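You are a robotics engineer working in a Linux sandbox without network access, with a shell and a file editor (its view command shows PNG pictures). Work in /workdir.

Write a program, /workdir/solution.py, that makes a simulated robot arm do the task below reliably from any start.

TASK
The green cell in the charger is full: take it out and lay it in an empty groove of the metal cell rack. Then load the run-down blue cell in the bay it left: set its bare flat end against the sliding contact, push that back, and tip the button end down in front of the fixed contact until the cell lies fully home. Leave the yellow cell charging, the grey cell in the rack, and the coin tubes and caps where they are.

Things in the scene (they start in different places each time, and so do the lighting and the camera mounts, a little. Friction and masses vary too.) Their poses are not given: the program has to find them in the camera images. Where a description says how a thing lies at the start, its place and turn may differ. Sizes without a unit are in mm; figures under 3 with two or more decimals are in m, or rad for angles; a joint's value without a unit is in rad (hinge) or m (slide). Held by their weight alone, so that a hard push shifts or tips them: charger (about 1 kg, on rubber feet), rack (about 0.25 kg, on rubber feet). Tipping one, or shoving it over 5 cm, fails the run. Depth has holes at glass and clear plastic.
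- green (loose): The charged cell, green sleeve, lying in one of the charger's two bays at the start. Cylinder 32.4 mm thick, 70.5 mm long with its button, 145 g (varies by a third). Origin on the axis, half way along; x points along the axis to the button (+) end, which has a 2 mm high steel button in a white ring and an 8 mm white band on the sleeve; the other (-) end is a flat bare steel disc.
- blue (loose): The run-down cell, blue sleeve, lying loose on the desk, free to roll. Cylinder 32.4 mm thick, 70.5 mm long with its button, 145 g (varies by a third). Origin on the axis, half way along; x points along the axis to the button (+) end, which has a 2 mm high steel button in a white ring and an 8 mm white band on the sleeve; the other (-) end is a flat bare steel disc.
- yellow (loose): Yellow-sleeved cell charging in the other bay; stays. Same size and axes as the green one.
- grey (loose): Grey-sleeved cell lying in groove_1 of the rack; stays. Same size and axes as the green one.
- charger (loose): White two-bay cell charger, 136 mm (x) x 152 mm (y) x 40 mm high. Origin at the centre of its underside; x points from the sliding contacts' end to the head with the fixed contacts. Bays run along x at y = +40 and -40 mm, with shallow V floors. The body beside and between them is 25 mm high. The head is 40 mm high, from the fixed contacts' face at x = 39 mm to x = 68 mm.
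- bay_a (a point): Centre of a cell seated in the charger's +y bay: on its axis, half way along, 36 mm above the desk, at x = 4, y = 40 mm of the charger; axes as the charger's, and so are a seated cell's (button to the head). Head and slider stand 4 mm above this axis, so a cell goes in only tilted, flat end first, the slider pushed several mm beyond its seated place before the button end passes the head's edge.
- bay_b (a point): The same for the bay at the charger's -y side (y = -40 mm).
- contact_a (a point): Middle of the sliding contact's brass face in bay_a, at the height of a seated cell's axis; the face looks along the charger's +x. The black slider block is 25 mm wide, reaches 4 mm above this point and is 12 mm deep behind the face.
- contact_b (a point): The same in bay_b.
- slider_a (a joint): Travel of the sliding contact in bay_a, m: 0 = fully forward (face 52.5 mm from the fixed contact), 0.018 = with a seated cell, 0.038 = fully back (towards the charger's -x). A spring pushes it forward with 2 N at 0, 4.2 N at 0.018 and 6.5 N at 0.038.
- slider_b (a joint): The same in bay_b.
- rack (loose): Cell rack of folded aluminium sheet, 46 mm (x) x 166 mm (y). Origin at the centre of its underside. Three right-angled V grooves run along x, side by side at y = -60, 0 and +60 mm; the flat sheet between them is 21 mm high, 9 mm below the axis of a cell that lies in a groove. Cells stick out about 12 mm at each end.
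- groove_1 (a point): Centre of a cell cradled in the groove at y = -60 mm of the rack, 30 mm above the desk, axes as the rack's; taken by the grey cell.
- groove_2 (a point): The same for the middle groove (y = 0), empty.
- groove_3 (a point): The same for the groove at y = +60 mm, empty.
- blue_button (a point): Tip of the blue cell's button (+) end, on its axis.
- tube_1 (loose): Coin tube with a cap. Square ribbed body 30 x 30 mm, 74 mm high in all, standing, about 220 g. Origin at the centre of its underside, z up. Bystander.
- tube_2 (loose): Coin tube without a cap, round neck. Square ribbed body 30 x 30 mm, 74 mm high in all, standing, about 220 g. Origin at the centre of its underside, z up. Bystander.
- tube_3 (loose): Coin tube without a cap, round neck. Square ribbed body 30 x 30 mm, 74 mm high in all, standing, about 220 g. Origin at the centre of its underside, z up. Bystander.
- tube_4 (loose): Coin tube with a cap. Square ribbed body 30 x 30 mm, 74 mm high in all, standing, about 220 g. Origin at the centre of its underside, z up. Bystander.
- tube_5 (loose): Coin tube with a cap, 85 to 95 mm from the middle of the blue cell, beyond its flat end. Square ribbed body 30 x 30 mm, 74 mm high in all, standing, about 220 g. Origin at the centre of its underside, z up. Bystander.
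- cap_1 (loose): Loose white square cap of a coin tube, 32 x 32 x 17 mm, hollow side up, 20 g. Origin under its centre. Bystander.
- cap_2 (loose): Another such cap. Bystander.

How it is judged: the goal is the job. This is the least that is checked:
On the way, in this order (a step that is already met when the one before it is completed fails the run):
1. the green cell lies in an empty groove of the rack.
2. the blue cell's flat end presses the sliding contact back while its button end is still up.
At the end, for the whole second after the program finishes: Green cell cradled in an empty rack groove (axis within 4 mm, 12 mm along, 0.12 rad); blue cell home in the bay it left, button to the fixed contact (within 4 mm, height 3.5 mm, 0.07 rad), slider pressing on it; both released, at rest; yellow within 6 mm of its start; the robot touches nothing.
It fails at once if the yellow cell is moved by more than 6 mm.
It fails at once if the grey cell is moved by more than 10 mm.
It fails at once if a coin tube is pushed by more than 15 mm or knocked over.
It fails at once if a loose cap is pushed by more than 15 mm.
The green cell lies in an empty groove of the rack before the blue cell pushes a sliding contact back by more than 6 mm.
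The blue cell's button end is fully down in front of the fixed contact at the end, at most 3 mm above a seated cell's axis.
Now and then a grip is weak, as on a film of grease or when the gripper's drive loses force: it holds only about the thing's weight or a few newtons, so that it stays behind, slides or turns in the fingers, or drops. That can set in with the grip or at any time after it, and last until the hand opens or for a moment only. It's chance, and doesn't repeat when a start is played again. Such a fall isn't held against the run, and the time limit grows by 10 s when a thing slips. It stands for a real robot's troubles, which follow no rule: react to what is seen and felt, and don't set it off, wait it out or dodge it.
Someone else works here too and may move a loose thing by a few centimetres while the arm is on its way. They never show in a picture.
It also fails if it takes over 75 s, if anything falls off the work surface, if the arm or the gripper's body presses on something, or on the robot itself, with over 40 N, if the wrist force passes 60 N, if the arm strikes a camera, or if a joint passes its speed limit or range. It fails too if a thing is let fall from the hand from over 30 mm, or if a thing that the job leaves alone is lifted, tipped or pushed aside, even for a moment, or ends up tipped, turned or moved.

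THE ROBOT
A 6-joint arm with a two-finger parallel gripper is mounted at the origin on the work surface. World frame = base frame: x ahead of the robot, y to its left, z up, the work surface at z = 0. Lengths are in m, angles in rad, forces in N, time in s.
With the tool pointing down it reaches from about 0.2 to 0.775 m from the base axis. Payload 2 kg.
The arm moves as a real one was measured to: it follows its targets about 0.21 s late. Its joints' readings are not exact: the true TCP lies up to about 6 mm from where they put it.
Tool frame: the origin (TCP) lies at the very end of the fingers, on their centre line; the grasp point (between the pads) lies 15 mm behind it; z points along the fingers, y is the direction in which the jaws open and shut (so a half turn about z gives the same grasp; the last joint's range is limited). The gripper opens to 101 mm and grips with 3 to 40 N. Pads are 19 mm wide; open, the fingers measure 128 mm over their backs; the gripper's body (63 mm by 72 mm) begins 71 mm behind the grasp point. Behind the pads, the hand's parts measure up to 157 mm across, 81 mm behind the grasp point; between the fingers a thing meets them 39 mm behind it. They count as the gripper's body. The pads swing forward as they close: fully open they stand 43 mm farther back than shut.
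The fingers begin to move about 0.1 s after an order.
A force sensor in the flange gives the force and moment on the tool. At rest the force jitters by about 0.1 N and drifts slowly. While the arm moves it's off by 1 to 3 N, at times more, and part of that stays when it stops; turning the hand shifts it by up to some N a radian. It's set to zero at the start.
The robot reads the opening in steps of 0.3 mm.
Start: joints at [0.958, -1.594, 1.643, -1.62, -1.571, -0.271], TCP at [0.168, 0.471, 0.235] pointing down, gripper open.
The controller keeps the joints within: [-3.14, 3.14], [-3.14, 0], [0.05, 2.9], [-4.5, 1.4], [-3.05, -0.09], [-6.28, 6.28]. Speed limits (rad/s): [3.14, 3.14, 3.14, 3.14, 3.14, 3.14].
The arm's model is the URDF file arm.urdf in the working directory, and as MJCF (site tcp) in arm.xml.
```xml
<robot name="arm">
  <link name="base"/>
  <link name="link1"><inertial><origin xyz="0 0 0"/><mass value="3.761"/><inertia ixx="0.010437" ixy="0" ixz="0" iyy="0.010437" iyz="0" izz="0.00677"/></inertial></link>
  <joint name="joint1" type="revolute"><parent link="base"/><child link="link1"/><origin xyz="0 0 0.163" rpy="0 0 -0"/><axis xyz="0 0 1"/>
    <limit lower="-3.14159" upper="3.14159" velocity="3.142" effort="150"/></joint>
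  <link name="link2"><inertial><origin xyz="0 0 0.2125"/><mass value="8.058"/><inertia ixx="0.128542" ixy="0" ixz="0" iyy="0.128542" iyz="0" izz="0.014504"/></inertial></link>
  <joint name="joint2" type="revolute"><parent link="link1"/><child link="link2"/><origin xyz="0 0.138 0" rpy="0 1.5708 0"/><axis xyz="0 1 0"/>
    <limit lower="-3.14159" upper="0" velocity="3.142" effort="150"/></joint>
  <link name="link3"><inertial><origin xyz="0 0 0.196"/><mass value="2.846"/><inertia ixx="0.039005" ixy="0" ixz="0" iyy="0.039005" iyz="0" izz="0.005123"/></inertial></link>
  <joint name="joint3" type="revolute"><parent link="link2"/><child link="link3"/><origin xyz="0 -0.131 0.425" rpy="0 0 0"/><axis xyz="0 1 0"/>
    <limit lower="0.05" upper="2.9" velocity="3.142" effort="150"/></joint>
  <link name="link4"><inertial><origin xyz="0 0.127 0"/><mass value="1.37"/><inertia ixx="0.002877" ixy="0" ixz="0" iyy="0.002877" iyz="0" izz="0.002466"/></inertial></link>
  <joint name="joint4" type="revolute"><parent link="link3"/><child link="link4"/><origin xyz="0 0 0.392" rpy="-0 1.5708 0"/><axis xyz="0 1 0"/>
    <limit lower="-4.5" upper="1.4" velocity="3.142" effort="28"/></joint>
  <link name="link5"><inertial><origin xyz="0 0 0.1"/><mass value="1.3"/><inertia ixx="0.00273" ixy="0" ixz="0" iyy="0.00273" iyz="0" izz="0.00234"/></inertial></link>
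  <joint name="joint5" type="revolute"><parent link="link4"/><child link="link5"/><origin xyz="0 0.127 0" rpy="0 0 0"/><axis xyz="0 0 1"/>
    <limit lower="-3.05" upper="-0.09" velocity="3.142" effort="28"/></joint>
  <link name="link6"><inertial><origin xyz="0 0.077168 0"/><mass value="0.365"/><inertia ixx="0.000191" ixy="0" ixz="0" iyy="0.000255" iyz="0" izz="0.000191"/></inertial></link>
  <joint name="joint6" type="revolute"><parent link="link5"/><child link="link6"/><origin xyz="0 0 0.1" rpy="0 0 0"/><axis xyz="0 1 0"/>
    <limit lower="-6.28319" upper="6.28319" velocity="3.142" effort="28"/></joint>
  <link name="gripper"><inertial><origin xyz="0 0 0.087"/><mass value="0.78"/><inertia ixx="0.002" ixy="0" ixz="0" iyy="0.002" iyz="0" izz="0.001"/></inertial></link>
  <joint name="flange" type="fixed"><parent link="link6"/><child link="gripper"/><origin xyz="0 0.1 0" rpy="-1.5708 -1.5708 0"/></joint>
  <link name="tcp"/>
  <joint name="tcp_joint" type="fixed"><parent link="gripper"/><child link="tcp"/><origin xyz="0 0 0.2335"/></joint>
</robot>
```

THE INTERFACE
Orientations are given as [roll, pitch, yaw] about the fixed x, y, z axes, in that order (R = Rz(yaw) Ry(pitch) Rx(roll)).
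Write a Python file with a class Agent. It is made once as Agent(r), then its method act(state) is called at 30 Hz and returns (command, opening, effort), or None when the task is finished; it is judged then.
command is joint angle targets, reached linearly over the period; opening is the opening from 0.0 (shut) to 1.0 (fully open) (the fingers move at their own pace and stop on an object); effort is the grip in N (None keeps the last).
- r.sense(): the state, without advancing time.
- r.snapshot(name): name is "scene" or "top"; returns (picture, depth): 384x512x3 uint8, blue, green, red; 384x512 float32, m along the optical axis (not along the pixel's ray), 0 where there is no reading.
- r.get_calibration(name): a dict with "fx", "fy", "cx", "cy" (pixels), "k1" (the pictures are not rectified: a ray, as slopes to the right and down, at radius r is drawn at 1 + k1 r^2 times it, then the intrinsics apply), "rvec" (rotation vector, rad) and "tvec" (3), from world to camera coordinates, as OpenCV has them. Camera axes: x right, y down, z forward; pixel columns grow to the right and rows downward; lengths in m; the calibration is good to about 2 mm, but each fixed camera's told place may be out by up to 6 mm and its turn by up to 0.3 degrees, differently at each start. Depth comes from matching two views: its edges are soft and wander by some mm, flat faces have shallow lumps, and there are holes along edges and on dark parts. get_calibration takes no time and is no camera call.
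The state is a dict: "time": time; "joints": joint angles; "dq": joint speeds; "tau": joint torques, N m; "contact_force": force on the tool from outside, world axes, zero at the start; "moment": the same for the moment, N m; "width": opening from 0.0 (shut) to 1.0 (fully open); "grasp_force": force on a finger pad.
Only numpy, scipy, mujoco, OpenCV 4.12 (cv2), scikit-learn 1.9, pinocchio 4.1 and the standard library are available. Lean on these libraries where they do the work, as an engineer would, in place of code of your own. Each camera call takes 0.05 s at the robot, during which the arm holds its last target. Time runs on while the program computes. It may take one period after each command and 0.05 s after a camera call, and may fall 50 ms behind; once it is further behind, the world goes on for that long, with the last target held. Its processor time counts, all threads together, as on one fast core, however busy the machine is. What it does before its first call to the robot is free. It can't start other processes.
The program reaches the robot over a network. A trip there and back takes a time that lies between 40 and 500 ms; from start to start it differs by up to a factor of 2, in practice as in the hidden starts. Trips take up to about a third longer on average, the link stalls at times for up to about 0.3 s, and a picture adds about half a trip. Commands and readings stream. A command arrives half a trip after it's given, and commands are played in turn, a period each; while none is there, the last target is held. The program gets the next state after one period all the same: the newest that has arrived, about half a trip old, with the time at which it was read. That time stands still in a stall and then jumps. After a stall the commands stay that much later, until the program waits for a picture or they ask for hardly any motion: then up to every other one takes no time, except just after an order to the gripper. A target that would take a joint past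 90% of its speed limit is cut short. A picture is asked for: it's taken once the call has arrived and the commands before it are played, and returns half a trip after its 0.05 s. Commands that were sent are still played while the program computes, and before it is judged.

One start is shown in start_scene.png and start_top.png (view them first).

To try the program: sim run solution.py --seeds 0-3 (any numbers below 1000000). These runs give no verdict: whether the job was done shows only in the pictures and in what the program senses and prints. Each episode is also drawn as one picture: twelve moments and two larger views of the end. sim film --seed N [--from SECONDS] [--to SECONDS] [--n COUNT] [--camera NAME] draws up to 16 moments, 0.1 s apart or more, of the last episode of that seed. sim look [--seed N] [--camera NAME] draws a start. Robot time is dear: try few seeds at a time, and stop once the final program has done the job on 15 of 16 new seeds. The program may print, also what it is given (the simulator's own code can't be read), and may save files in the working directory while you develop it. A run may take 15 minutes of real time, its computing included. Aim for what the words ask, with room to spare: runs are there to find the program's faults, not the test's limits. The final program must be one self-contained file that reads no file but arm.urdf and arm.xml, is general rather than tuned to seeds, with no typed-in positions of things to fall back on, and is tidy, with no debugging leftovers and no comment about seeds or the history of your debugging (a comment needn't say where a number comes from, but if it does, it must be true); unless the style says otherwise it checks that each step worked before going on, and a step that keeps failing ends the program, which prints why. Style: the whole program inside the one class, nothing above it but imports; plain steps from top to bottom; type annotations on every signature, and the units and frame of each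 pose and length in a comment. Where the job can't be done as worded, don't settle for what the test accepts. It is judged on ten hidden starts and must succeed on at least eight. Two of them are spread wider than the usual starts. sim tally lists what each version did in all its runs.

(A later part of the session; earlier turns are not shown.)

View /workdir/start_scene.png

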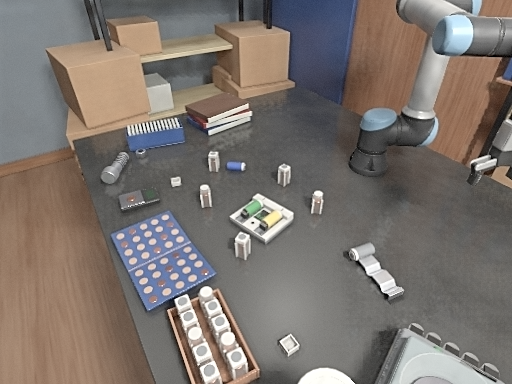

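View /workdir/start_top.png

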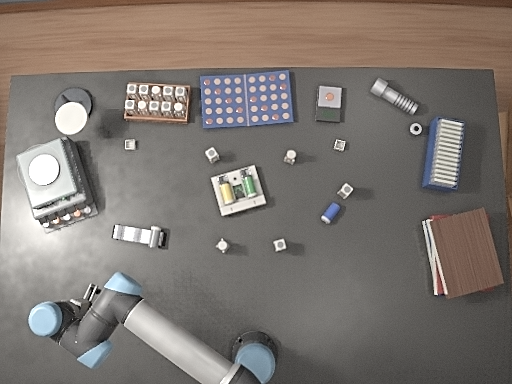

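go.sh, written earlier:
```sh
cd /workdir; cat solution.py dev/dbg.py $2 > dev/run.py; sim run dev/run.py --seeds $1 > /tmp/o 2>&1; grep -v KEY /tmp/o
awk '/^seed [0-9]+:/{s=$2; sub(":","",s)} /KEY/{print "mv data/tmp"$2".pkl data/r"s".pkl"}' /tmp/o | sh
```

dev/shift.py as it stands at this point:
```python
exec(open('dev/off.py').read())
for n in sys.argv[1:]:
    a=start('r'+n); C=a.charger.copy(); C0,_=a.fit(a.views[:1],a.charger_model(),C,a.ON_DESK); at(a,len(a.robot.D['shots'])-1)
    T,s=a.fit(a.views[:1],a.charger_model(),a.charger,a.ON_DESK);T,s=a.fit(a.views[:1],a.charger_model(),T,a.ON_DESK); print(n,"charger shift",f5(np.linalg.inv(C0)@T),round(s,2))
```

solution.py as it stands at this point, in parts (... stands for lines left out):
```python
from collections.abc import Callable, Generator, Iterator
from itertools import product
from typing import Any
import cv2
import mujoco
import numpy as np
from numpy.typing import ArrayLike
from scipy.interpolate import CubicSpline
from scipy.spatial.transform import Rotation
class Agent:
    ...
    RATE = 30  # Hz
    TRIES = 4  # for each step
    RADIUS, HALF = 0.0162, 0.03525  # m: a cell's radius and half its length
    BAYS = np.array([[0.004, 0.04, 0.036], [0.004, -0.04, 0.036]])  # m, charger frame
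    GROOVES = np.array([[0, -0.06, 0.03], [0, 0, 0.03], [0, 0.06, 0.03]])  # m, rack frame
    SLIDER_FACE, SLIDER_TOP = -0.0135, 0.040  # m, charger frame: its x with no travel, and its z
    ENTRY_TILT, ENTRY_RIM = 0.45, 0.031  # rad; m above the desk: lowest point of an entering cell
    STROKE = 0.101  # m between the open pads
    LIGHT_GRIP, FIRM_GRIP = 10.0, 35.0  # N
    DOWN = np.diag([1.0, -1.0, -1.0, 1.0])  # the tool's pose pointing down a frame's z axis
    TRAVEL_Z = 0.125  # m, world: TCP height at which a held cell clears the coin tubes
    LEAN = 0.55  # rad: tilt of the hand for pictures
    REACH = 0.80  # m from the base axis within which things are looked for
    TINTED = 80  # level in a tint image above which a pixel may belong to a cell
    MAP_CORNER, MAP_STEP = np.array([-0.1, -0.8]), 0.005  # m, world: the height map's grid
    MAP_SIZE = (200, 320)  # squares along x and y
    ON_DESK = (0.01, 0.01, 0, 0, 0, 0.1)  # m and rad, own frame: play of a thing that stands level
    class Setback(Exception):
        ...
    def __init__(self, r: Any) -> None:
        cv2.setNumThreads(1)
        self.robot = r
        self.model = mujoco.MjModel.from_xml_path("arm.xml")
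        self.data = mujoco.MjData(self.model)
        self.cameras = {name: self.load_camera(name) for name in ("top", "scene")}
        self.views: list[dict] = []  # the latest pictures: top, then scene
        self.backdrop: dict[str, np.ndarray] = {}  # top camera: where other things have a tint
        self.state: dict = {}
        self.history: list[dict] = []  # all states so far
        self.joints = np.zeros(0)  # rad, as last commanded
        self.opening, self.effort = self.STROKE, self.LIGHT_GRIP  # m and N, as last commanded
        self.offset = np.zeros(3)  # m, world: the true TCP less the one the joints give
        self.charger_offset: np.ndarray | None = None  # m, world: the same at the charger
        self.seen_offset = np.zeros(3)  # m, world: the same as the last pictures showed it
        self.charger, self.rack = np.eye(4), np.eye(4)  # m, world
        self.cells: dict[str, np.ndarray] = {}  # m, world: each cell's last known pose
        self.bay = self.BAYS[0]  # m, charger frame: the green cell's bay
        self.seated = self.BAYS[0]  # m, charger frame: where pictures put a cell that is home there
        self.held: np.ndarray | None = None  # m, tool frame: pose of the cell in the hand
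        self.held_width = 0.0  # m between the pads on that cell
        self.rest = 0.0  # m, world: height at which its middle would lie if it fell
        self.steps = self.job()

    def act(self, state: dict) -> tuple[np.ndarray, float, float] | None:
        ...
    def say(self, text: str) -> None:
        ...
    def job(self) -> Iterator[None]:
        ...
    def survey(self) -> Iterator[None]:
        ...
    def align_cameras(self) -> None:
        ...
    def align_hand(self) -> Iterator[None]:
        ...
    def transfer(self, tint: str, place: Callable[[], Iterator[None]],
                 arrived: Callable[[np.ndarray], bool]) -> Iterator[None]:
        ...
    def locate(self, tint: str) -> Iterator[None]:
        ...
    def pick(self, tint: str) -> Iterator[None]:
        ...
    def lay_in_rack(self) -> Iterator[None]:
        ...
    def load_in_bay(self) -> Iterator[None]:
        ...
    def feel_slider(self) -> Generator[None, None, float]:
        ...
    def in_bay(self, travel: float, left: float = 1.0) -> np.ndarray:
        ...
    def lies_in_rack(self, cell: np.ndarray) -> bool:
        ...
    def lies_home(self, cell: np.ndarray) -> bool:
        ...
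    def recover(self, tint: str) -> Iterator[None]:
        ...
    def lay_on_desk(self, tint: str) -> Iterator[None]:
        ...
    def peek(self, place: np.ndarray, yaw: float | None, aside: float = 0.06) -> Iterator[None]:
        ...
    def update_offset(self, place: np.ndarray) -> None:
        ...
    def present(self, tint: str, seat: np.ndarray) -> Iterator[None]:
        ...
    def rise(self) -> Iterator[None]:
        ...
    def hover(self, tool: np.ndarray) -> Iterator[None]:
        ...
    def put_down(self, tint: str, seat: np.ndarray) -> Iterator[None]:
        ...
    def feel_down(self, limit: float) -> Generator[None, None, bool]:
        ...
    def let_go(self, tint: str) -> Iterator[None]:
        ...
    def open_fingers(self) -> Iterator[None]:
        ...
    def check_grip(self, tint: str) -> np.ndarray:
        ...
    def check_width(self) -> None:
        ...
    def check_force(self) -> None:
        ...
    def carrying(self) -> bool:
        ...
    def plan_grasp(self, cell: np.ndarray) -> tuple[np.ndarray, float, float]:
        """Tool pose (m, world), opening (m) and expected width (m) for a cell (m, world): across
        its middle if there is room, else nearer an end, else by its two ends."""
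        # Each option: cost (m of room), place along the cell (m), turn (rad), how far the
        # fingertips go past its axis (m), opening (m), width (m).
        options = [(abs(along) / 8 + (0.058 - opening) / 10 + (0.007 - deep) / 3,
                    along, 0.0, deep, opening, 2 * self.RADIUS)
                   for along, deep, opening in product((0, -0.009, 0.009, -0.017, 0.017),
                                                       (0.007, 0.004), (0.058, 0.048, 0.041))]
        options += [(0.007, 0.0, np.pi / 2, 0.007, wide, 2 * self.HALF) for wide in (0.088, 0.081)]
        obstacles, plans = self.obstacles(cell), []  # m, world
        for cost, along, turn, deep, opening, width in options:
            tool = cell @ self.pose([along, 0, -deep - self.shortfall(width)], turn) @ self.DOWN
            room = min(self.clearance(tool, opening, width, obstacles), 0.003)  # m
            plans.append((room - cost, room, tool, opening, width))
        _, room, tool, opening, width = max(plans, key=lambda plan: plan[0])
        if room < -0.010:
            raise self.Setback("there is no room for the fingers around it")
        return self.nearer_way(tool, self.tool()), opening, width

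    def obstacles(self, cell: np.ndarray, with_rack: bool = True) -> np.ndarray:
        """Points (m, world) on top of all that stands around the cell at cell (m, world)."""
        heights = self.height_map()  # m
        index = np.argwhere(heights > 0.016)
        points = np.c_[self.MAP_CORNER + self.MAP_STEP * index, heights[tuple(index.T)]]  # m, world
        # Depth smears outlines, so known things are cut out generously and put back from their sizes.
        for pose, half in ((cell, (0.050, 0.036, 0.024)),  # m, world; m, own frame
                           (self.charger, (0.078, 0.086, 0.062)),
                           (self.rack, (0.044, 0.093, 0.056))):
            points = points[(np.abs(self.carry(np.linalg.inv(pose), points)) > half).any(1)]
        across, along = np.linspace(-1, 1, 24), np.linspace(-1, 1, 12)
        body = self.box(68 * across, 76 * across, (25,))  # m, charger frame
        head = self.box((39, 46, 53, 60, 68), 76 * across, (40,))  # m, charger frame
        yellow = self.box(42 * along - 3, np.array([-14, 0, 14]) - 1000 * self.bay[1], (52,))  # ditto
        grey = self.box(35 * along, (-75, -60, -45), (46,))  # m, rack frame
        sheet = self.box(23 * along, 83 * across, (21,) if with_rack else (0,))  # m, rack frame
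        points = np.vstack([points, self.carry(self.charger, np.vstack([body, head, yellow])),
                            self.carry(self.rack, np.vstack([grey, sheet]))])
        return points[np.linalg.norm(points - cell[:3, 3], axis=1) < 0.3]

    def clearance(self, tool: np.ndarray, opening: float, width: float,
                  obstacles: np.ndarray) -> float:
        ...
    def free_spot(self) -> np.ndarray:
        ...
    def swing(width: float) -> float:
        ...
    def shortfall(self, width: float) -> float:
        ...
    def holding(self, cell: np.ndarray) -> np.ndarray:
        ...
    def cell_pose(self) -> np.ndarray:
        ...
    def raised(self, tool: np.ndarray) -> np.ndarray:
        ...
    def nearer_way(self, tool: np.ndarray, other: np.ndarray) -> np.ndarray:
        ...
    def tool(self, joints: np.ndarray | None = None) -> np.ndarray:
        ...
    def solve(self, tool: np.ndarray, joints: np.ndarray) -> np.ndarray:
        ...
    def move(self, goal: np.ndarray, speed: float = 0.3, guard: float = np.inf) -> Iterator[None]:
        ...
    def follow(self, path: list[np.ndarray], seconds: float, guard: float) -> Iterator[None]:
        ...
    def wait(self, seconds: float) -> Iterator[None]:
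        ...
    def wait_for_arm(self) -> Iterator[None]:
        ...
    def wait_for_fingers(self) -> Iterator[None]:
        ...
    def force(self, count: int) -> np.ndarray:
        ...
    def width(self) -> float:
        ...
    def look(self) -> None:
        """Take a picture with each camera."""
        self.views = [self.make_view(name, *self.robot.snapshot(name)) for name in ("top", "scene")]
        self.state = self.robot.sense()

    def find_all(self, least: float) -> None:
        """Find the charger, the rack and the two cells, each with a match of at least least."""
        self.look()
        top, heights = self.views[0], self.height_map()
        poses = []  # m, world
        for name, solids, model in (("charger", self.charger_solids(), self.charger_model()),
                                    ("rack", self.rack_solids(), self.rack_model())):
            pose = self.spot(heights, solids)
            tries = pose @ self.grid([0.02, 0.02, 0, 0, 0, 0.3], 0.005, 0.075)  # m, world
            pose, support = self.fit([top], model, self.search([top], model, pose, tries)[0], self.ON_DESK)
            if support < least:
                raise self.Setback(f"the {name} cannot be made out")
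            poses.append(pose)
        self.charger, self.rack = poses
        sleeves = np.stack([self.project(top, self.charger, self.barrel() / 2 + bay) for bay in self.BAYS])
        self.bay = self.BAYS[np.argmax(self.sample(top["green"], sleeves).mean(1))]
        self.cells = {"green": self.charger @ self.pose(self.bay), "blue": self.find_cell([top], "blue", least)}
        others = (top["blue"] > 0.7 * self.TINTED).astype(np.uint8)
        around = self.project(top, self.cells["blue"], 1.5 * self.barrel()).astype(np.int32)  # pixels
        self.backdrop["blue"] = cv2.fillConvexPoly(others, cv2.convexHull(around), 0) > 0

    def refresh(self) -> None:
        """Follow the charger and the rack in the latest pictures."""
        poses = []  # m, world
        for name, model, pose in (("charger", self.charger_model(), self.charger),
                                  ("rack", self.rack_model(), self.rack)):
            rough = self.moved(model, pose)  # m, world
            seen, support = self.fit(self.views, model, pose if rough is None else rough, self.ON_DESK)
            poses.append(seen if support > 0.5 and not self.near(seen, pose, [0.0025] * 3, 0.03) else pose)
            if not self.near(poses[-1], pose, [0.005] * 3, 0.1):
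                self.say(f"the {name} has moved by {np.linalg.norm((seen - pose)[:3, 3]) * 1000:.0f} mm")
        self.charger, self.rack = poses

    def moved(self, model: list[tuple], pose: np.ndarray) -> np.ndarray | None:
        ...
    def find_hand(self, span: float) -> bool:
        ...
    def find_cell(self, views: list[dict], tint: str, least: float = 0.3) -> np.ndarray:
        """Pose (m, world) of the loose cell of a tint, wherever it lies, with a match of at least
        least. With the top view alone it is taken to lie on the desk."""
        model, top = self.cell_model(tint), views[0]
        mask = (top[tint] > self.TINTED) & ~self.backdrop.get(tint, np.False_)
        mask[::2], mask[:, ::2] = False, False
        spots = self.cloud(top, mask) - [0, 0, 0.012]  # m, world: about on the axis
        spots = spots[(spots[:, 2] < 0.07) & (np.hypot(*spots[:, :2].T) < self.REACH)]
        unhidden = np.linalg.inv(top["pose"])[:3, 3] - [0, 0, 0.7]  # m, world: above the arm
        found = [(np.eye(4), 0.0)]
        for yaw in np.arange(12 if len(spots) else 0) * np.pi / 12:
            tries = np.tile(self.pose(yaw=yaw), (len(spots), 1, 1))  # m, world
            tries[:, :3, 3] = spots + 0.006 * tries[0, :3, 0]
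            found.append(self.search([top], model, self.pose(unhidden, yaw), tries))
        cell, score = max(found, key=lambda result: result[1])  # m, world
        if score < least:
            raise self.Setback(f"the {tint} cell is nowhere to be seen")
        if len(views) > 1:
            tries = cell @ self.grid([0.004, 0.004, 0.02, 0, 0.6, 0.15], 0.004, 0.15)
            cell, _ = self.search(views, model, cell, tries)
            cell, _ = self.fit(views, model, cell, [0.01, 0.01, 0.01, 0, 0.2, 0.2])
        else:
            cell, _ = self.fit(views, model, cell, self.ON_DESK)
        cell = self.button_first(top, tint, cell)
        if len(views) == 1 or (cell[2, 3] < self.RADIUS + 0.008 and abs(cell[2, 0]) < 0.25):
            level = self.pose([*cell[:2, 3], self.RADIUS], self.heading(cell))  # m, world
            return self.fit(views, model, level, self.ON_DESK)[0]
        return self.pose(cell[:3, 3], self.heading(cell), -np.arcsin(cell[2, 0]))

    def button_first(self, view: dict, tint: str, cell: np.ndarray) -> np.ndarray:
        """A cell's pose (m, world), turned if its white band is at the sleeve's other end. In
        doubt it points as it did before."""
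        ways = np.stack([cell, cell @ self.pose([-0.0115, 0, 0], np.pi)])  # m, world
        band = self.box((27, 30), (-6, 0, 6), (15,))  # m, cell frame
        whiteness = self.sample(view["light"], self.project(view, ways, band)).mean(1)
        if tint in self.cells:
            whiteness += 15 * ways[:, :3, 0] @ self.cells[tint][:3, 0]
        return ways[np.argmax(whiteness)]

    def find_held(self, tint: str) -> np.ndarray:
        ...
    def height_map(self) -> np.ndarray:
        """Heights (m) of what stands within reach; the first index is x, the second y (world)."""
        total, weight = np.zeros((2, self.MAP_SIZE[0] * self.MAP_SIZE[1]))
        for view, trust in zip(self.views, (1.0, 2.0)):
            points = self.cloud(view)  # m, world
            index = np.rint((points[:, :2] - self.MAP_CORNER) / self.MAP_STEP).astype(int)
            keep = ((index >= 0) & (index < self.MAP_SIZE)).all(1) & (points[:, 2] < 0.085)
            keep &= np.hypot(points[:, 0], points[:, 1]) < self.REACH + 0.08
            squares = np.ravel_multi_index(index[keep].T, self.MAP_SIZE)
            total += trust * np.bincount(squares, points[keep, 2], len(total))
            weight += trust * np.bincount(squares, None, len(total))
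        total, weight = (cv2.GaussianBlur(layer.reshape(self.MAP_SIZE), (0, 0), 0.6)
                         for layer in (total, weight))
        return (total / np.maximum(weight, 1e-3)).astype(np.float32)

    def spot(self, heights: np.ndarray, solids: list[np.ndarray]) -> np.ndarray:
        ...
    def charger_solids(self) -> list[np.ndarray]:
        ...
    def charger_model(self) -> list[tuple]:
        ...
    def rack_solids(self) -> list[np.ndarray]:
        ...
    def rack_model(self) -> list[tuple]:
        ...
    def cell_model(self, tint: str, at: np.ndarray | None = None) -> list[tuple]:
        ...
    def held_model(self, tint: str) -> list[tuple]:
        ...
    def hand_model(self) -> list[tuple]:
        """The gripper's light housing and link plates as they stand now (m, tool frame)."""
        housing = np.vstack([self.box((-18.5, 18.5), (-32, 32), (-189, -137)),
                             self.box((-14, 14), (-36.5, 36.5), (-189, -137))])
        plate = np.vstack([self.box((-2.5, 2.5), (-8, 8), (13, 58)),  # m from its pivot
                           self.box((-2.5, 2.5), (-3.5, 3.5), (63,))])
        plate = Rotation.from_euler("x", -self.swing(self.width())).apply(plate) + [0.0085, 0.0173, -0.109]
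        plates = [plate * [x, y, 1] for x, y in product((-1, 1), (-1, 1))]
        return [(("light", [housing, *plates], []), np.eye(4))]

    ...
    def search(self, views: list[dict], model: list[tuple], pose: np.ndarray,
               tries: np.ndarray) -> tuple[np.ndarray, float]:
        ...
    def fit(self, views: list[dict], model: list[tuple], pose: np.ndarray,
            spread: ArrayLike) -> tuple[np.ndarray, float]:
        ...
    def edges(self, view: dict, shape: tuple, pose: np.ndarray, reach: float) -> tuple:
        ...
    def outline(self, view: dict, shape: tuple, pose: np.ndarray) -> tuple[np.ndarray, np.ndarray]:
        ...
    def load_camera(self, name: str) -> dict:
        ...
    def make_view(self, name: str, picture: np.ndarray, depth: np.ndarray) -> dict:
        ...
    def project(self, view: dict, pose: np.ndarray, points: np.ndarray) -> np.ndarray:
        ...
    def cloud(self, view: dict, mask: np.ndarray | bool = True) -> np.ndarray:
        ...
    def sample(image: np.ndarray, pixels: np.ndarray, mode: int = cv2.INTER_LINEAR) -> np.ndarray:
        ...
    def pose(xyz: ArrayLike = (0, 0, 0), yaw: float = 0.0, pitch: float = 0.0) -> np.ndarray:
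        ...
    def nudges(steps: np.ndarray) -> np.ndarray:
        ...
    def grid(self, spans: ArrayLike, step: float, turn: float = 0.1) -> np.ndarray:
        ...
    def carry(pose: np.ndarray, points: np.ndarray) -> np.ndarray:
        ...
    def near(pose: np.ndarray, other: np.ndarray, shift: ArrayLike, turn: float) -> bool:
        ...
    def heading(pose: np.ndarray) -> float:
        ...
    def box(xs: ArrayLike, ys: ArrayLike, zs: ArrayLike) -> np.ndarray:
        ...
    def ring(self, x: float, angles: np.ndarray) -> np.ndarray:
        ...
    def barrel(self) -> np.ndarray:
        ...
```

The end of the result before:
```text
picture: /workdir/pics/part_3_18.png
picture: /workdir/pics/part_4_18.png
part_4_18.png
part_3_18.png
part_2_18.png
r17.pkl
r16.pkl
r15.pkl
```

```bash
cd /workdir && python -c "
import cv2,numpy as np
a=cv2.imread('pics/part_3_18.png');b=cv2.imread('pics/part_4_18.png');print(a.shape,b.shape)
cv2.imwrite('pics/a.png',cv2.resize(np.vstack([a,b]),None,fx=1.5,fy=1.5,interpolation=cv2.INTER_CUBIC))"
```

View /workdir/pics/a.png

```text
(450, 1200, 3) (450, 1200, 3)
```

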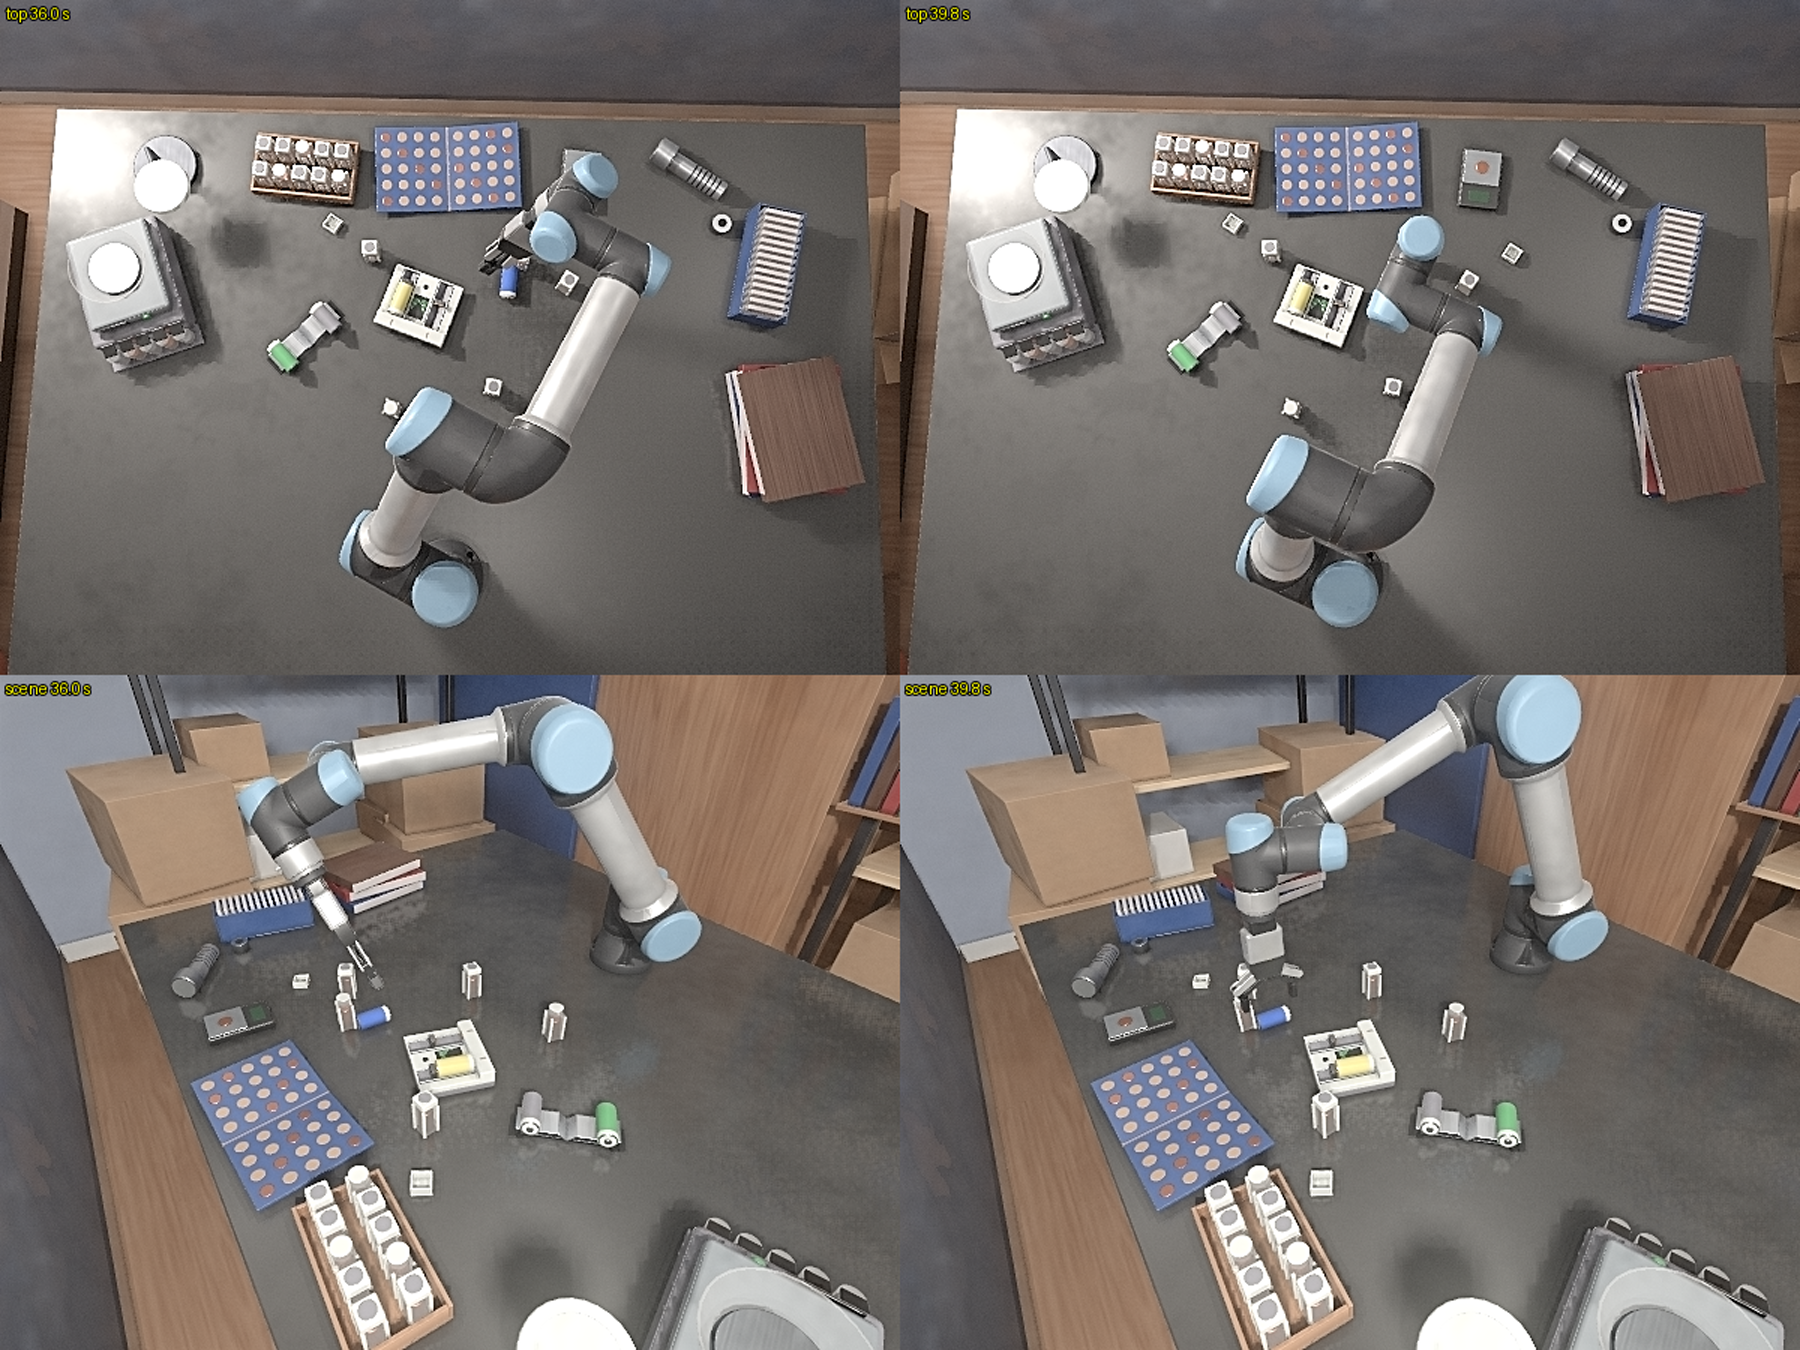

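```bash
cd /workdir && python - <<'E'
s=open('solution.py').read()
s=s.replace("if room < -0.010:","if room < -0.004:")
s=s.replace("(self.charger, (0.078, 0.086, 0.062)),","(self.charger, (0.078, 0.086, 0.1)),")
s=s.replace('''        self.cells = {"green": self.charger @ self.pose(self.bay), "blue": self.find_cell([top], "blue", least)}
''','''        self.cells = {"green": self.charger @ self.pose(self.bay),
                      "blue": self.find_cell([top], "blue", least)}
''')
open('solution.py','w').write(s)
E
awk 'length>105{print FILENAME": "FNR": "length}' solution.py
cat > dev/t14.py <<'E'
exec(open('dev/off.py').read())
for n in sys.argv[1:]:
    try: a=start(n)
    except Exception as e: print(n,'ERR',repr(e)); continue
    sc=a.cameras['scene']['pose']
    out=[]
    for k,sh in enumerate(a.robot.D['shots']):
        if k==0 or sh['held'] is not None: continue
        try: at(a,k)
        except KeyError: continue
        z=a.tool()[2,3]
        seat=a.charger@a.pose(a.bay)
        if k<=2 and z<.08: cell,t=seat,'g'
        elif z>.1 and np.linalg.norm(a.tool()[:2,3]-a.cells['blue'][:2,3])<.09: cell,t=a.cells['blue'],'b'
        else: continue
        try:
            g,o,w=a.plan_grasp(cell); room=a.clearance(g,o,w,a.obstacles(cell))
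            out.append((t,k,f5(np.linalg.inv(cell)@g)[:4:2],o,round(room*1e3,1)))
        except a.Setback as e: out.append((t,k,str(e)))
    print(n,out)
E
python dev/t14.py r1 r5 r6 r7 r8 r9 r10 r11 r12 r13 r14 r15 r16 r17
```

```text
solution.py: 675: 107
solution.py: 680: 107
solution.py: 695: 107
solution.py: 848: 107
r1 [('g', 2, [0.0, -10.4], 0.058, np.float64(4.0)), ('b', 7, [0.0, -10.4], 0.058, np.float64(39.0)), ('b', 12, [0.0, -10.4], 0.058, np.float64(6.8))]
r5 [('g', 2, [-17.0, -7.4], 0.058, np.float64(0.4)), ('b', 6, [0.0, -10.4], 0.058, np.float64(38.4)), ('b', 11, [0.0, -10.4], 0.058, np.float64(5.4))]
r6 [('g', 2, [0.0, -10.4], 0.058, np.float64(4.0)), ('b', 6, [0.0, -10.4], 0.058, np.float64(40.3)), ('b', 8, [0.0, -10.4], 0.058, np.float64(17.2)), ('b', 9, [0.0, -10.4], 0.058, np.float64(39.0)), ('b', 14, [0.0, -10.4], 0.058, np.float64(4.9)), ('b', 15, [0.0, -10.4], 0.058, np.float64(4.2))]
r7 [('g', 2, [0.0, -10.4], 0.058, np.float64(4.0)), ('b', 7, [0.0, -10.4], 0.058, np.float64(44.1)), ('b', 12, [0.0, -10.4], 0.058, np.float64(4.7))]
r8 [('g', 2, [0.0, -10.4], 0.058, np.float64(4.0)), ('b', 6, [-0.0, -10.4], 0.058, np.float64(42.1)), ('b', 11, [0.0, -10.4], 0.058, np.float64(4.6))]
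r9 [('g', 2, [-0.0, -10.4], 0.058, np.float64(4.0)), ('b', 6, [0.0, -10.4], 0.058, np.float64(28.5)), ('b', 11, [-0.0, -10.4], 0.058, np.float64(5.4))]
r10 [('g', 2, [0.0, -10.4], 0.058, np.float64(4.0)), ('b', 6, [0.0, -10.4], 0.058, np.float64(46.1)), ('b', 11, [0.0, -10.4], 0.058, np.float64(5.1))]
r11 [('g', 2, [-9.0, -10.4], 0.048, np.float64(4.0)), ('b', 10, [0.0, -10.4], 0.058, np.float64(40.3)), ('b', 15, [0.0, -10.4], 0.058, np.float64(4.7))]
r12 [('g', 2, [0.0, -10.4], 0.058, np.float64(4.0)), ('b', 6, [0.0, -10.4], 0.058, np.float64(39.1)), ('b', 11, [0.0, -10.4], 0.058, np.float64(21.5)), ('b', 12, [0.0, -10.4], 0.058, np.float64(9.1)), ('b', 17, [-0.0, -10.4], 0.058, np.float64(6.0))]
r13 [('g', 2, [9.0, -7.4], 0.058, np.float64(1.6)), ('b', 6, [0.0, -10.4], 0.058, np.float64(43.1)), ('b', 11, [-0.0, -7.4], 0.058, np.float64(4.5))]
r14 [('g', 2, [0.0, -10.4], 0.058, np.float64(4.0)), ('b', 6, [0.0, -10.4], 0.058, np.float64(25.7)), ('b', 11, [0.0, -10.4], 0.058, np.float64(6.6))]
r15 [('g', 2, [0.0, -10.4], 0.058, np.float64(4.0)), ('b', 6, [0.0, -10.4], 0.058, np.float64(23.2)), ('b', 10, [-0.0, -10.4], 0.058, np.float64(26.1)), ('b', 11, [0.0, -10.4], 0.058, np.float64(10.7)), ('b', 16, [-0.0, -10.4], 0.058, np.float64(6.6))]
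r16 [('g', 2, [0.0, -10.4], 0.058, np.float64(4.0)), ('b', 6, [0.0, -10.4], 0.058, np.float64(39.3)), ('b', 8, [0.0, -10.4], 0.058, np.float64(68.5)), ('b', 14, [-0.0, -10.4], 0.058, np.float64(5.6))]
r17 [('g', 2, [0.0, -10.4], 0.058, np.float64(4.0)), ('b', 7, [-0.0, -10.4], 0.058, np.float64(24.7)), ('b', 12, [0.0, -10.4], 0.058, np.float64(5.2))]
```

```bash
cd /workdir && python - <<'E'
s=open('solution.py').read()
s=s.replace("(self.charger, (0.078, 0.086, 0.1)),","(self.charger, (0.078, 0.086, 0.062)),")
s=s.replace('''        self.backdrop: dict''','''        self.overviews: list[dict] = []  # the latest ones taken with the hand at travel height
        self.backdrop: dict''')
s=s.replace('''        self.state = self.robot.sense()
''','''        self.state = self.robot.sense()
        if self.tool(self.state["joints"])[2, 3] > self.TRAVEL_Z - 0.015:
            self.overviews = self.views
''')
s=s.replace("for view, trust in zip(self.views, (1.0, 2.0)):","for view, trust in zip(self.overviews, (1.0, 2.0)):")
s=s.replace('''            pose, support = self.fit([top], model, self.search([top], model, pose, tries)[0], self.ON_DESK)
''','''            pose, _ = self.search([top], model, pose, tries)
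            pose, support = self.fit([top], model, pose, self.ON_DESK)
''')
s=s.replace('''        sleeves = np.stack([self.project(top, self.charger, self.barrel() / 2 + bay) for bay in self.BAYS])
''','''        sleeves = np.stack([self.project(top, self.charger, self.barrel() / 2 + bay)  # pixels
                            for bay in self.BAYS])
''')
s=s.replace('''            poses.append(seen if support > 0.5 and not self.near(seen, pose, [0.0025] * 3, 0.03) else pose)
''','''            shifted = support > 0.5 and not self.near(seen, pose, [0.0025] * 3, 0.03)
            poses.append(seen if shifted else pose)
''')
s=s.replace('''        plate = Rotation.from_euler("x", -self.swing(self.width())).apply(plate) + [0.0085, 0.0173, -0.109]
''','''        swung = Rotation.from_euler("x", -self.swing(self.width()))
        plate = swung.apply(plate) + [0.0085, 0.0173, -0.109]  # m, tool frame
''')
open('solution.py','w').write(s)
E
python dev/t14.py r1 r5 r6 r7 r8 r9 r10 r11 r12 r13 r14 r15 r16 r17 | sed 's/np.float64//g'
```

```text
r1 [('g', 2, [0.0, -10.4], 0.058, (4.0)), ('b', 7, [0.0, -10.4], 0.058, (39.0)), ('b', 12, [0.0, -10.4], 0.058, (6.8))]
r5 [('g', 2, [0.0, -10.4], 0.058, (4.0)), ('b', 6, [0.0, -10.4], 0.058, (38.4)), ('b', 11, [0.0, -10.4], 0.058, (5.4))]
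r6 [('g', 2, [0.0, -10.4], 0.058, (4.0)), ('b', 6, [0.0, -10.4], 0.058, (40.3)), ('b', 8, [0.0, -10.4], 0.058, (17.2)), ('b', 9, [0.0, -10.4], 0.058, (39.0)), ('b', 14, [0.0, -10.4], 0.058, (4.9)), ('b', 15, [0.0, -10.4], 0.058, (4.2))]
r7 [('g', 2, [0.0, -10.4], 0.058, (4.0)), ('b', 7, [0.0, -10.4], 0.058, (44.1)), ('b', 12, [0.0, -10.4], 0.058, (4.7))]
r8 [('g', 2, [0.0, -10.4], 0.058, (4.0)), ('b', 6, [-0.0, -10.4], 0.058, (42.1)), ('b', 11, [0.0, -10.4], 0.058, (4.6))]
r9 [('g', 2, [-0.0, -10.4], 0.058, (4.0)), ('b', 6, [0.0, -10.4], 0.058, (28.5)), ('b', 11, [-0.0, -10.4], 0.058, (5.4))]
r10 [('g', 2, [0.0, -10.4], 0.058, (4.0)), ('b', 6, [0.0, -10.4], 0.058, (46.1)), ('b', 11, [0.0, -10.4], 0.058, (5.1))]
r11 [('g', 2, [0.0, -10.4], 0.058, (4.0)), ('b', 10, [0.0, -10.4], 0.058, (40.3)), ('b', 15, [0.0, -10.4], 0.058, (4.7))]
r12 [('g', 2, [0.0, -10.4], 0.058, (4.0)), ('b', 6, [0.0, -10.4], 0.058, (39.1)), ('b', 11, [0.0, -10.4], 0.058, (21.5)), ('b', 12, [0.0, -10.4], 0.058, (9.1)), ('b', 17, [-0.0, -10.4], 0.058, (6.0))]
r13 [('g', 2, [0.0, -10.4], 0.058, (4.0)), ('b', 6, [0.0, -10.4], 0.058, (43.1)), ('b', 11, [-0.0, -7.4], 0.058, (4.5))]
r14 [('g', 2, [0.0, -10.4], 0.058, (4.0)), ('b', 6, [0.0, -10.4], 0.058, (25.7)), ('b', 11, [0.0, -10.4], 0.058, (6.6))]
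r15 [('g', 2, [0.0, -10.4], 0.058, (4.0)), ('b', 6, [0.0, -10.4], 0.058, (23.2)), ('b', 10, [-0.0, -10.4], 0.058, (17.3)), ('b', 11, [0.0, -10.4], 0.058, (10.7)), ('b', 16, [-0.0, -10.4], 0.058, (6.6))]
r16 [('g', 2, [0.0, -10.4], 0.058, (4.0)), ('b', 6, [0.0, -10.4], 0.058, (39.3)), ('b', 8, [0.0, -10.4], 0.058, (68.5)), ('b', 14, [-0.0, -10.4], 0.058, (5.6))]
r17 [('g', 2, [0.0, -10.4], 0.058, (4.0)), ('b', 7, [-0.0, -10.4], 0.058, (24.7)), ('b', 12, [0.0, -10.4], 0.058, (5.2))]
```

```bash
cd /workdir && (cat dev/inj.py dev/end.py; echo "MODE=('carryblue',0.0,'drop',.3)") > dev/m.py; sh dev/go.sh 19 dev/m.py
```

```text
seed 19: ran (42.0 s, 1.5 s of it while the program computed)
  peaks (forces smoothed over 0.04 s; joint_speed as a share of its limit): {'wrist_N': 15.37, 'joint_speed': 0.74}
  printed:
      0.4 s    blue at [592.5, -381.1, 16.2, -146.7, 0.0] ('bay', [-226.4, 472.6, -19.8, 53.5, 0.0]) look 0
      3.9 s    green at [544.9, 140.3, 37.4, 161.8, -6.3] ('bay', [-1.6, -0.3, 1.4, 2.0, -6.3]) look 1
      7.8 s  the hand is [ 5.5  4.2 -3.3] mm from where its joints put it
      8.2 s    grasp [0.0, 0.0, -10.4, -0.0, 0.0] (0.058, 0.0324)
     15.8 s    held change [-3.5, 0.0, -1.2, 0.0, 1.4] look 4
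     18.0 s    held change [1.6, 0.0, -0.4, 0.0, -0.8] look 5
     21.0 s    touched at [0.3, -0.7, 0.3, -0.0, 0.1]
     23.4 s    green at [375.1, 397.7, 30.4, 51.9, 0.7] ('rack', [0.3, 60.8, 30.4, -0.9, 0.7]) look 6
     23.4 s  the green cell is in place
     26.6 s    blue at [594.2, -379.9, 16.2, -145.6, 0.0] ('bay', [-227.6, 471.0, -19.8, 54.6, 0.0]) look 7
     26.6 s    grasp [-0.0, 0.0, -10.4, -180.0, 0.0] (0.058, 0.0324)
     32.4 s  blue cell: it has slipped out of the fingers
     34.3 s    blue at [627.0, -353.5, 18.2, 36.2, 14.7] ('bay', [-249.2, 434.8, -17.8, -123.6, 14.7]) look 9
     34.8 s    blue at [627.7, -351.4, 21.5, 36.2, 15.5] ('bay', [-249.2, 432.6, -14.5, -123.6, 15.5]) look 10
     34.8 s  the blue cell is not in place yet
     34.8 s  blue cell: there is no room for the fingers around it
     36.8 s    blue at [619.0, -358.8, 17.0, -142.8, -15.9] ('bay', [-243.5, 442.6, -19.0, 57.4, -15.9]) look 11
     37.4 s    blue at [618.8, -358.5, 17.2, -142.8, -15.6] ('bay', [-243.3, 442.3, -18.8, 57.4, -15.6]) look 12
     37.4 s  the blue cell is not in place yet
     37.4 s  blue cell: there is no room for the fingers around it
     39.0 s    blue at [618.9, -358.8, 16.5, -143.0, -15.4] ('bay', [-243.5, 442.6, -19.5, 57.2, -15.4]) look 13
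     39.0 s  the blue cell is not in place yet
     39.0 s  blue cell: there is no room for the fingers around it
     40.5 s    blue at [619.0, -358.6, 17.3, -142.5, -16.0] ('bay', [-243.5, 442.4, -18.7, 57.7, -16.0]) look 14
     40.5 s  the blue cell is not in place yet
     40.5 s  giving up: the blue cell is not in place after 4 tries
seed 19 drawn, picture: /workdir/pics/film_40_19.png
1 run
```

```bash
cd /workdir && cat > dev/t15.py <<'E'
exec(open('dev/off.py').read())
a=start(sys.argv[1]); rows=[]
for k in map(int,sys.argv[2:]):
    at(a,k); c=a.find_cell(a.views,'blue'); print(k,f5(c))
    g=a.pose(c[:3,3],a.heading(c))
    rows.append(np.vstack([draw(a,v,a.cell_model('blue'),c,w=28,S=6) for v in a.views]))
cv2.imwrite('pics/a.png',np.hstack(rows))
E
python dev/t15.py r19 7 9 10 11 13
```

View /workdir/pics/a.png

```text
7 [594.2, -379.9, 16.2, -145.6, 0.0]
9 [627.0, -353.5, 18.2, 36.2, 14.7]
10 [627.7, -351.4, 21.5, 36.2, 15.5]
11 [619.0, -358.8, 17.0, -142.8, -15.9]
13 [618.9, -358.8, 16.5, -143.0, -15.4]
```

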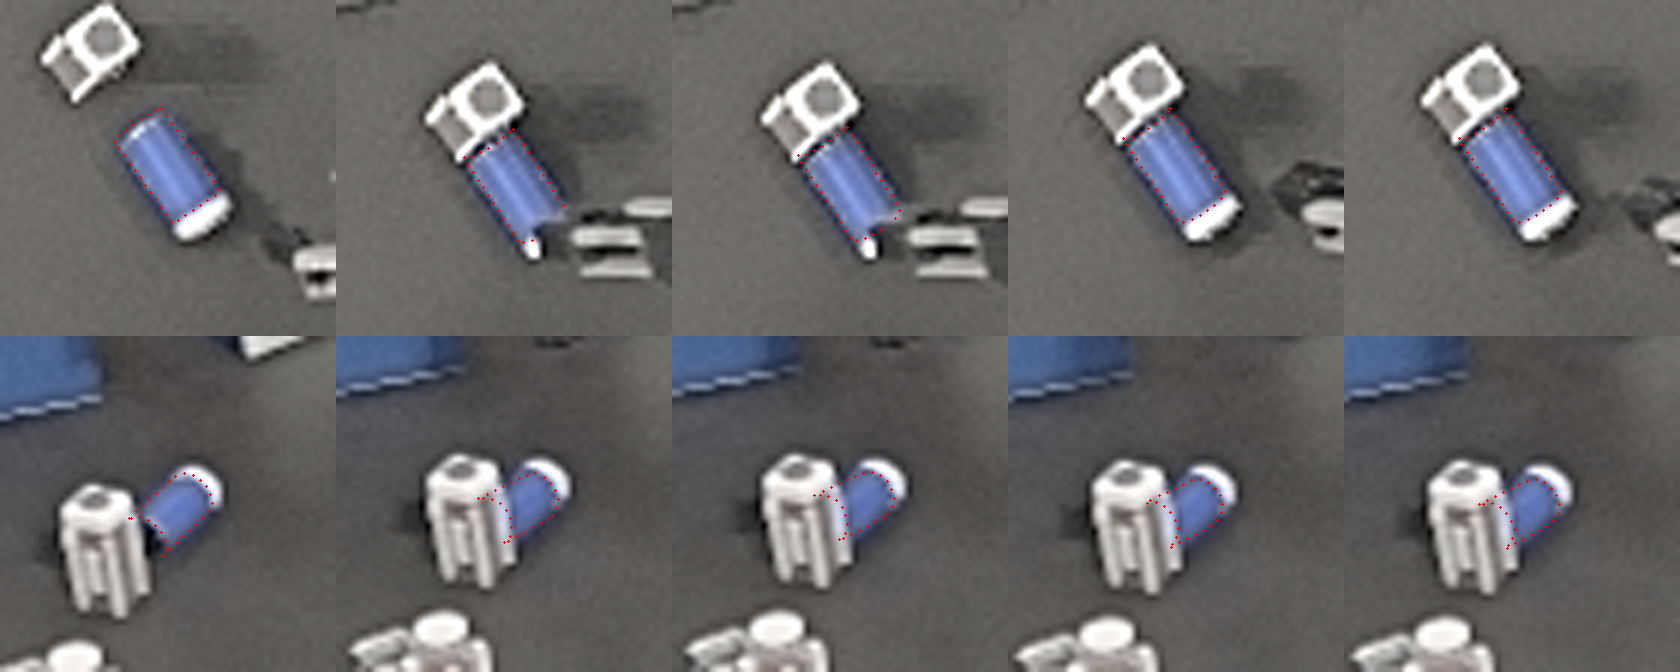

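```bash
cd /workdir && python - <<'E'
s=open('solution.py').read()
s=s.replace("cell = self.button_first(top, tint, cell)","cell = self.button_first(views, tint, cell)")
s=s.replace("if len(views) == 1 or (cell[2, 3] < self.RADIUS + 0.008 and abs(cell[2, 0]) < 0.25):","if len(views) == 1 or cell[2, 3] < self.RADIUS + 0.008:")
s=s.replace("def button_first(self, view: dict,","def button_first(self, views: list[dict],")
s=s.replace('''        whiteness = self.sample(view["light"], self.project(view, ways, band)).mean(1)
''','''        whiteness = np.max([self.sample(view["light"], self.project(view, ways, band)).mean(1)
                            for view in views], axis=0)
''')
s=s.replace("whiteness += 15 * ways","whiteness += 25 * ways")
open('solution.py','w').write(s)
E
cat > dev/t16.py <<'E'
exec(open('dev/off.py').read())
for n in sys.argv[1:]:
    a=start(n); print(n); prev=a.cells['blue']
    for k,sh in enumerate(a.robot.D['shots']):
        if k<3 or sh['held'] is not None: continue
        at(a,k)
        if a.tool()[2,3]<.1 : continue
        for t in('green','blue'):
            if np.linalg.norm(a.tool()[:2,3]-a.cells[t][:2,3])>.15: continue
            if n=='r19' and k>9: a.cells[t]=prev
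            try: c=a.find_cell(a.views,t)
            except a.Setback as e: print('  ',k,t,e); continue
            prev=c
            band=a.box((27,30),(-6,0,6),(15,)); ways=np.stack([c,c@a.pose([-.0115,0,0],np.pi)])
            w=np.array([a.sample(v['light'],a.project(v,ways,band)).mean(1) for v in a.views]).round()
            try: g=a.plan_grasp(c); g=(f5(np.linalg.inv(c)@g[0])[:4:2],g[1])
            except a.Setback as e: g=e
            print('  ',k,t,f5(c),'prior',f5(a.cells[t])[3],w.tolist(),g)
E
python dev/t16.py r19 r6 r11 r12 r13 r15 r16 r17 r9
```

```text
r19
   6 green [375.1, 397.7, 30.4, 51.9, 0.7] prior 52.8 [[253.0, 90.0], [252.0, 101.0]] ([-0.0, -10.4], 0.058)
   7 blue [594.2, -379.9, 16.2, -145.6, 0.0] prior -146.7 [[243.0, 90.0], [220.0, 137.0]] ([-0.0, -10.4], 0.058)
   9 blue [614.9, -361.1, 16.2, -145.8, 0.0] prior -154.8 [[69.0, 158.0], [197.0, 156.0]] ([0.0, -10.4], 0.058)
   10 blue [618.1, -358.9, 16.2, -145.1, 0.0] prior -145.8 [[82.0, 223.0], [226.0, 157.0]] ([0.0, -10.4], 0.058)
   11 blue [616.3, -360.9, 16.2, -144.8, 0.0] prior -145.1 [[247.0, 191.0], [209.0, 158.0]] ([0.0, -10.4], 0.058)
   12 blue [616.2, -360.9, 16.2, -144.5, 0.0] prior -144.8 [[247.0, 189.0], [207.0, 157.0]] ([0.0, -10.4], 0.058)
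   13 blue [616.0, -360.8, 16.2, -146.3, 0.0] prior -144.5 [[251.0, 185.0], [210.0, 157.0]] ([-0.0, -10.4], 0.058)
   14 blue [616.4, -360.8, 16.2, -144.9, 0.0] prior -146.3 [[248.0, 196.0], [211.0, 158.0]] ([0.0, -10.4], 0.058)
r6
   5 green [478.1, 153.9, 33.8, 125.4, 3.0] prior 126.1 [[252.0, 76.0], [208.0, 106.0]] ([0.0, -10.4], 0.058)
   6 blue [453.6, -363.4, 16.2, -78.4, 0.0] prior -76.2 [[240.0, 65.0], [197.0, 86.0]] ([0.0, -10.4], 0.058)
   8 blue [451.6, -363.5, 16.2, -79.0, 0.0] prior -78.6 [[243.0, 63.0], [208.0, 73.0]] ([0.0, -10.4], 0.058)
   9 blue [451.5, -363.6, 16.2, -78.8, 0.0] prior -77.6 [[244.0, 63.0], [208.0, 74.0]] ([0.0, -10.4], 0.058)
   14 blue [594.3, 65.8, 36.1, 174.5, -0.8] prior 174.1 [[242.0, 106.0], [244.0, 162.0]] ([0.0, -10.4], 0.058)
   15 blue [593.6, 66.2, 37.1, 173.1, 1.3] prior 174.3 [[246.0, 106.0], [239.0, 163.0]] ([0.0, -10.4], 0.058)
r11
   4 green [417.5, -429.0, 16.2, 99.9, 0.0] prior 137.4 [[244.0, 69.0], [208.0, 99.0]] ([-0.0, -10.4], 0.058)
   5 green [416.8, -428.9, 16.2, 100.7, 0.0] prior 100.1 [[244.0, 68.0], [204.0, 99.0]] ([0.0, -10.4], 0.058)
   9 green [325.8, -389.1, 31.6, 113.1, 4.0] prior 113.8 [[240.0, 69.0], [169.0, 98.0]] ([0.0, -10.4], 0.058)
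   10 blue [619.1, 319.2, 16.2, -107.1, 0.0] prior -106.3 [[248.0, 59.0], [250.0, 73.0]] ([0.0, -10.4], 0.058)
   15 blue [553.3, -39.0, 37.7, 158.3, 0.8] prior 158.3 [[248.0, 101.0], [205.0, 138.0]] ([0.0, -10.4], 0.058)
r12
   5 green [439.1, -293.4, 32.9, -89.5, -2.6] prior -86.0 [[249.0, 94.0], [202.0, 125.0]] ([0.0, -10.4], 0.058)
   6 blue [469.9, 459.5, 16.2, 37.2, 0.0] prior 38.0 [[253.0, 71.0], [242.0, 64.0]] ([-0.0, -10.4], 0.058)
   11 blue [578.5, 104.2, 50.2, 165.1, 27.8] prior 165.0 [[254.0, 109.0], [238.0, 104.0]] ([-0.0, -10.4], 0.058)
   12 blue [578.4, 104.2, 51.0, 165.4, 28.4] prior 166.0 [[254.0, 109.0], [237.0, 103.0]] ([0.0, -10.4], 0.058)
   17 blue [597.3, 100.1, 37.1, 165.1, -2.3] prior 165.0 [[246.0, 118.0], [233.0, 195.0]] ([0.0, -10.4], 0.058)
r13
   5 green [412.3, -389.9, 32.9, 114.3, 1.2] prior 112.6 [[235.0, 97.0], [177.0, 87.0]] ([0.0, -10.4], 0.058)
   6 blue [439.7, 385.9, 16.2, -20.8, 0.0] prior -25.0 [[250.0, 111.0], [231.0, 93.0]] ([0.0, -10.4], 0.058)
   11 blue [544.9, -104.9, 38.8, 167.6, 1.4] prior 168.9 [[240.0, 109.0], [231.0, 107.0]] ([0.0, -10.4], 0.058)
r15
   5 green [412.3, -204.6, 31.1, 10.9, -2.4] prior 13.6 [[249.0, 83.0], [228.0, 78.0]] ([-0.0, -10.4], 0.058)
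   6 blue [479.0, 309.0, 16.2, 174.0, 0.0] prior 173.0 [[249.0, 122.0], [248.0, 86.0]] ([0.0, -10.4], 0.058)
   10 blue [491.0, 11.5, 52.0, 157.9, 29.3] prior 159.0 [[248.0, 126.0], [228.0, 110.0]] ([-0.0, -10.4], 0.058)
   11 blue [491.4, 11.3, 52.0, 157.9, 29.3] prior 158.9 [[247.0, 124.0], [230.0, 106.0]] ([0.0, -10.4], 0.058)
   16 blue [508.3, 5.1, 37.9, 157.6, 1.7] prior 159.0 [[243.0, 121.0], [228.0, 210.0]] ([-0.0, -10.4], 0.058)
r16
   5 green [482.7, 380.2, 32.1, -36.6, 3.0] prior -38.0 [[251.0, 122.0], [241.0, 93.0]] ([-0.0, -10.4], 0.058)
   6 blue [408.7, -360.0, 16.2, -107.9, 0.0] prior -107.4 [[240.0, 63.0], [186.0, 248.0]] ([0.0, -10.4], 0.058)
   8 blue [417.4, -92.8, 16.2, -123.4, 0.0] prior -172.1 [[238.0, 97.0], [210.0, 148.0]] ([0.0, -10.4], 0.058)
   14 blue [467.4, 142.2, 37.2, 174.2, -5.2] prior 172.9 [[247.0, 126.0], [238.0, 140.0]] ([0.0, -10.4], 0.058)
r17
   5 green [486.5, 256.7, 32.3, -178.2, -3.4] prior -177.3 [[247.0, 108.0], [244.0, 86.0]] ([0.0, -10.4], 0.058)
   6 green [486.4, 256.9, 32.1, -177.9, -3.6] prior -177.9 [[246.0, 108.0], [246.0, 87.0]] ([0.0, -10.4], 0.058)
   7 blue [496.0, -365.0, 16.2, 169.5, 0.0] prior 168.1 [[227.0, 73.0], [211.0, 85.0]] ([0.0, -10.4], 0.058)
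   12 blue [609.6, 109.2, 37.0, 175.8, -2.6] prior 174.0 [[239.0, 99.0], [228.0, 146.0]] ([0.0, -10.4], 0.058)
r9
   5 green [545.7, 358.7, 31.5, -74.4, -3.2] prior -72.4 [[236.0, 128.0], [247.0, 101.0]] ([-0.0, -10.4], 0.058)
   6 blue [471.4, -359.4, 16.2, 136.3, 0.0] prior 136.7 [[235.0, 85.0], [209.0, 80.0]] ([-0.0, -10.4], 0.058)
   11 blue [608.8, 51.0, 35.2, -167.1, -3.5] prior -167.8 [[232.0, 112.0], [212.0, 102.0]] ([0.0, -10.4], 0.058)
```

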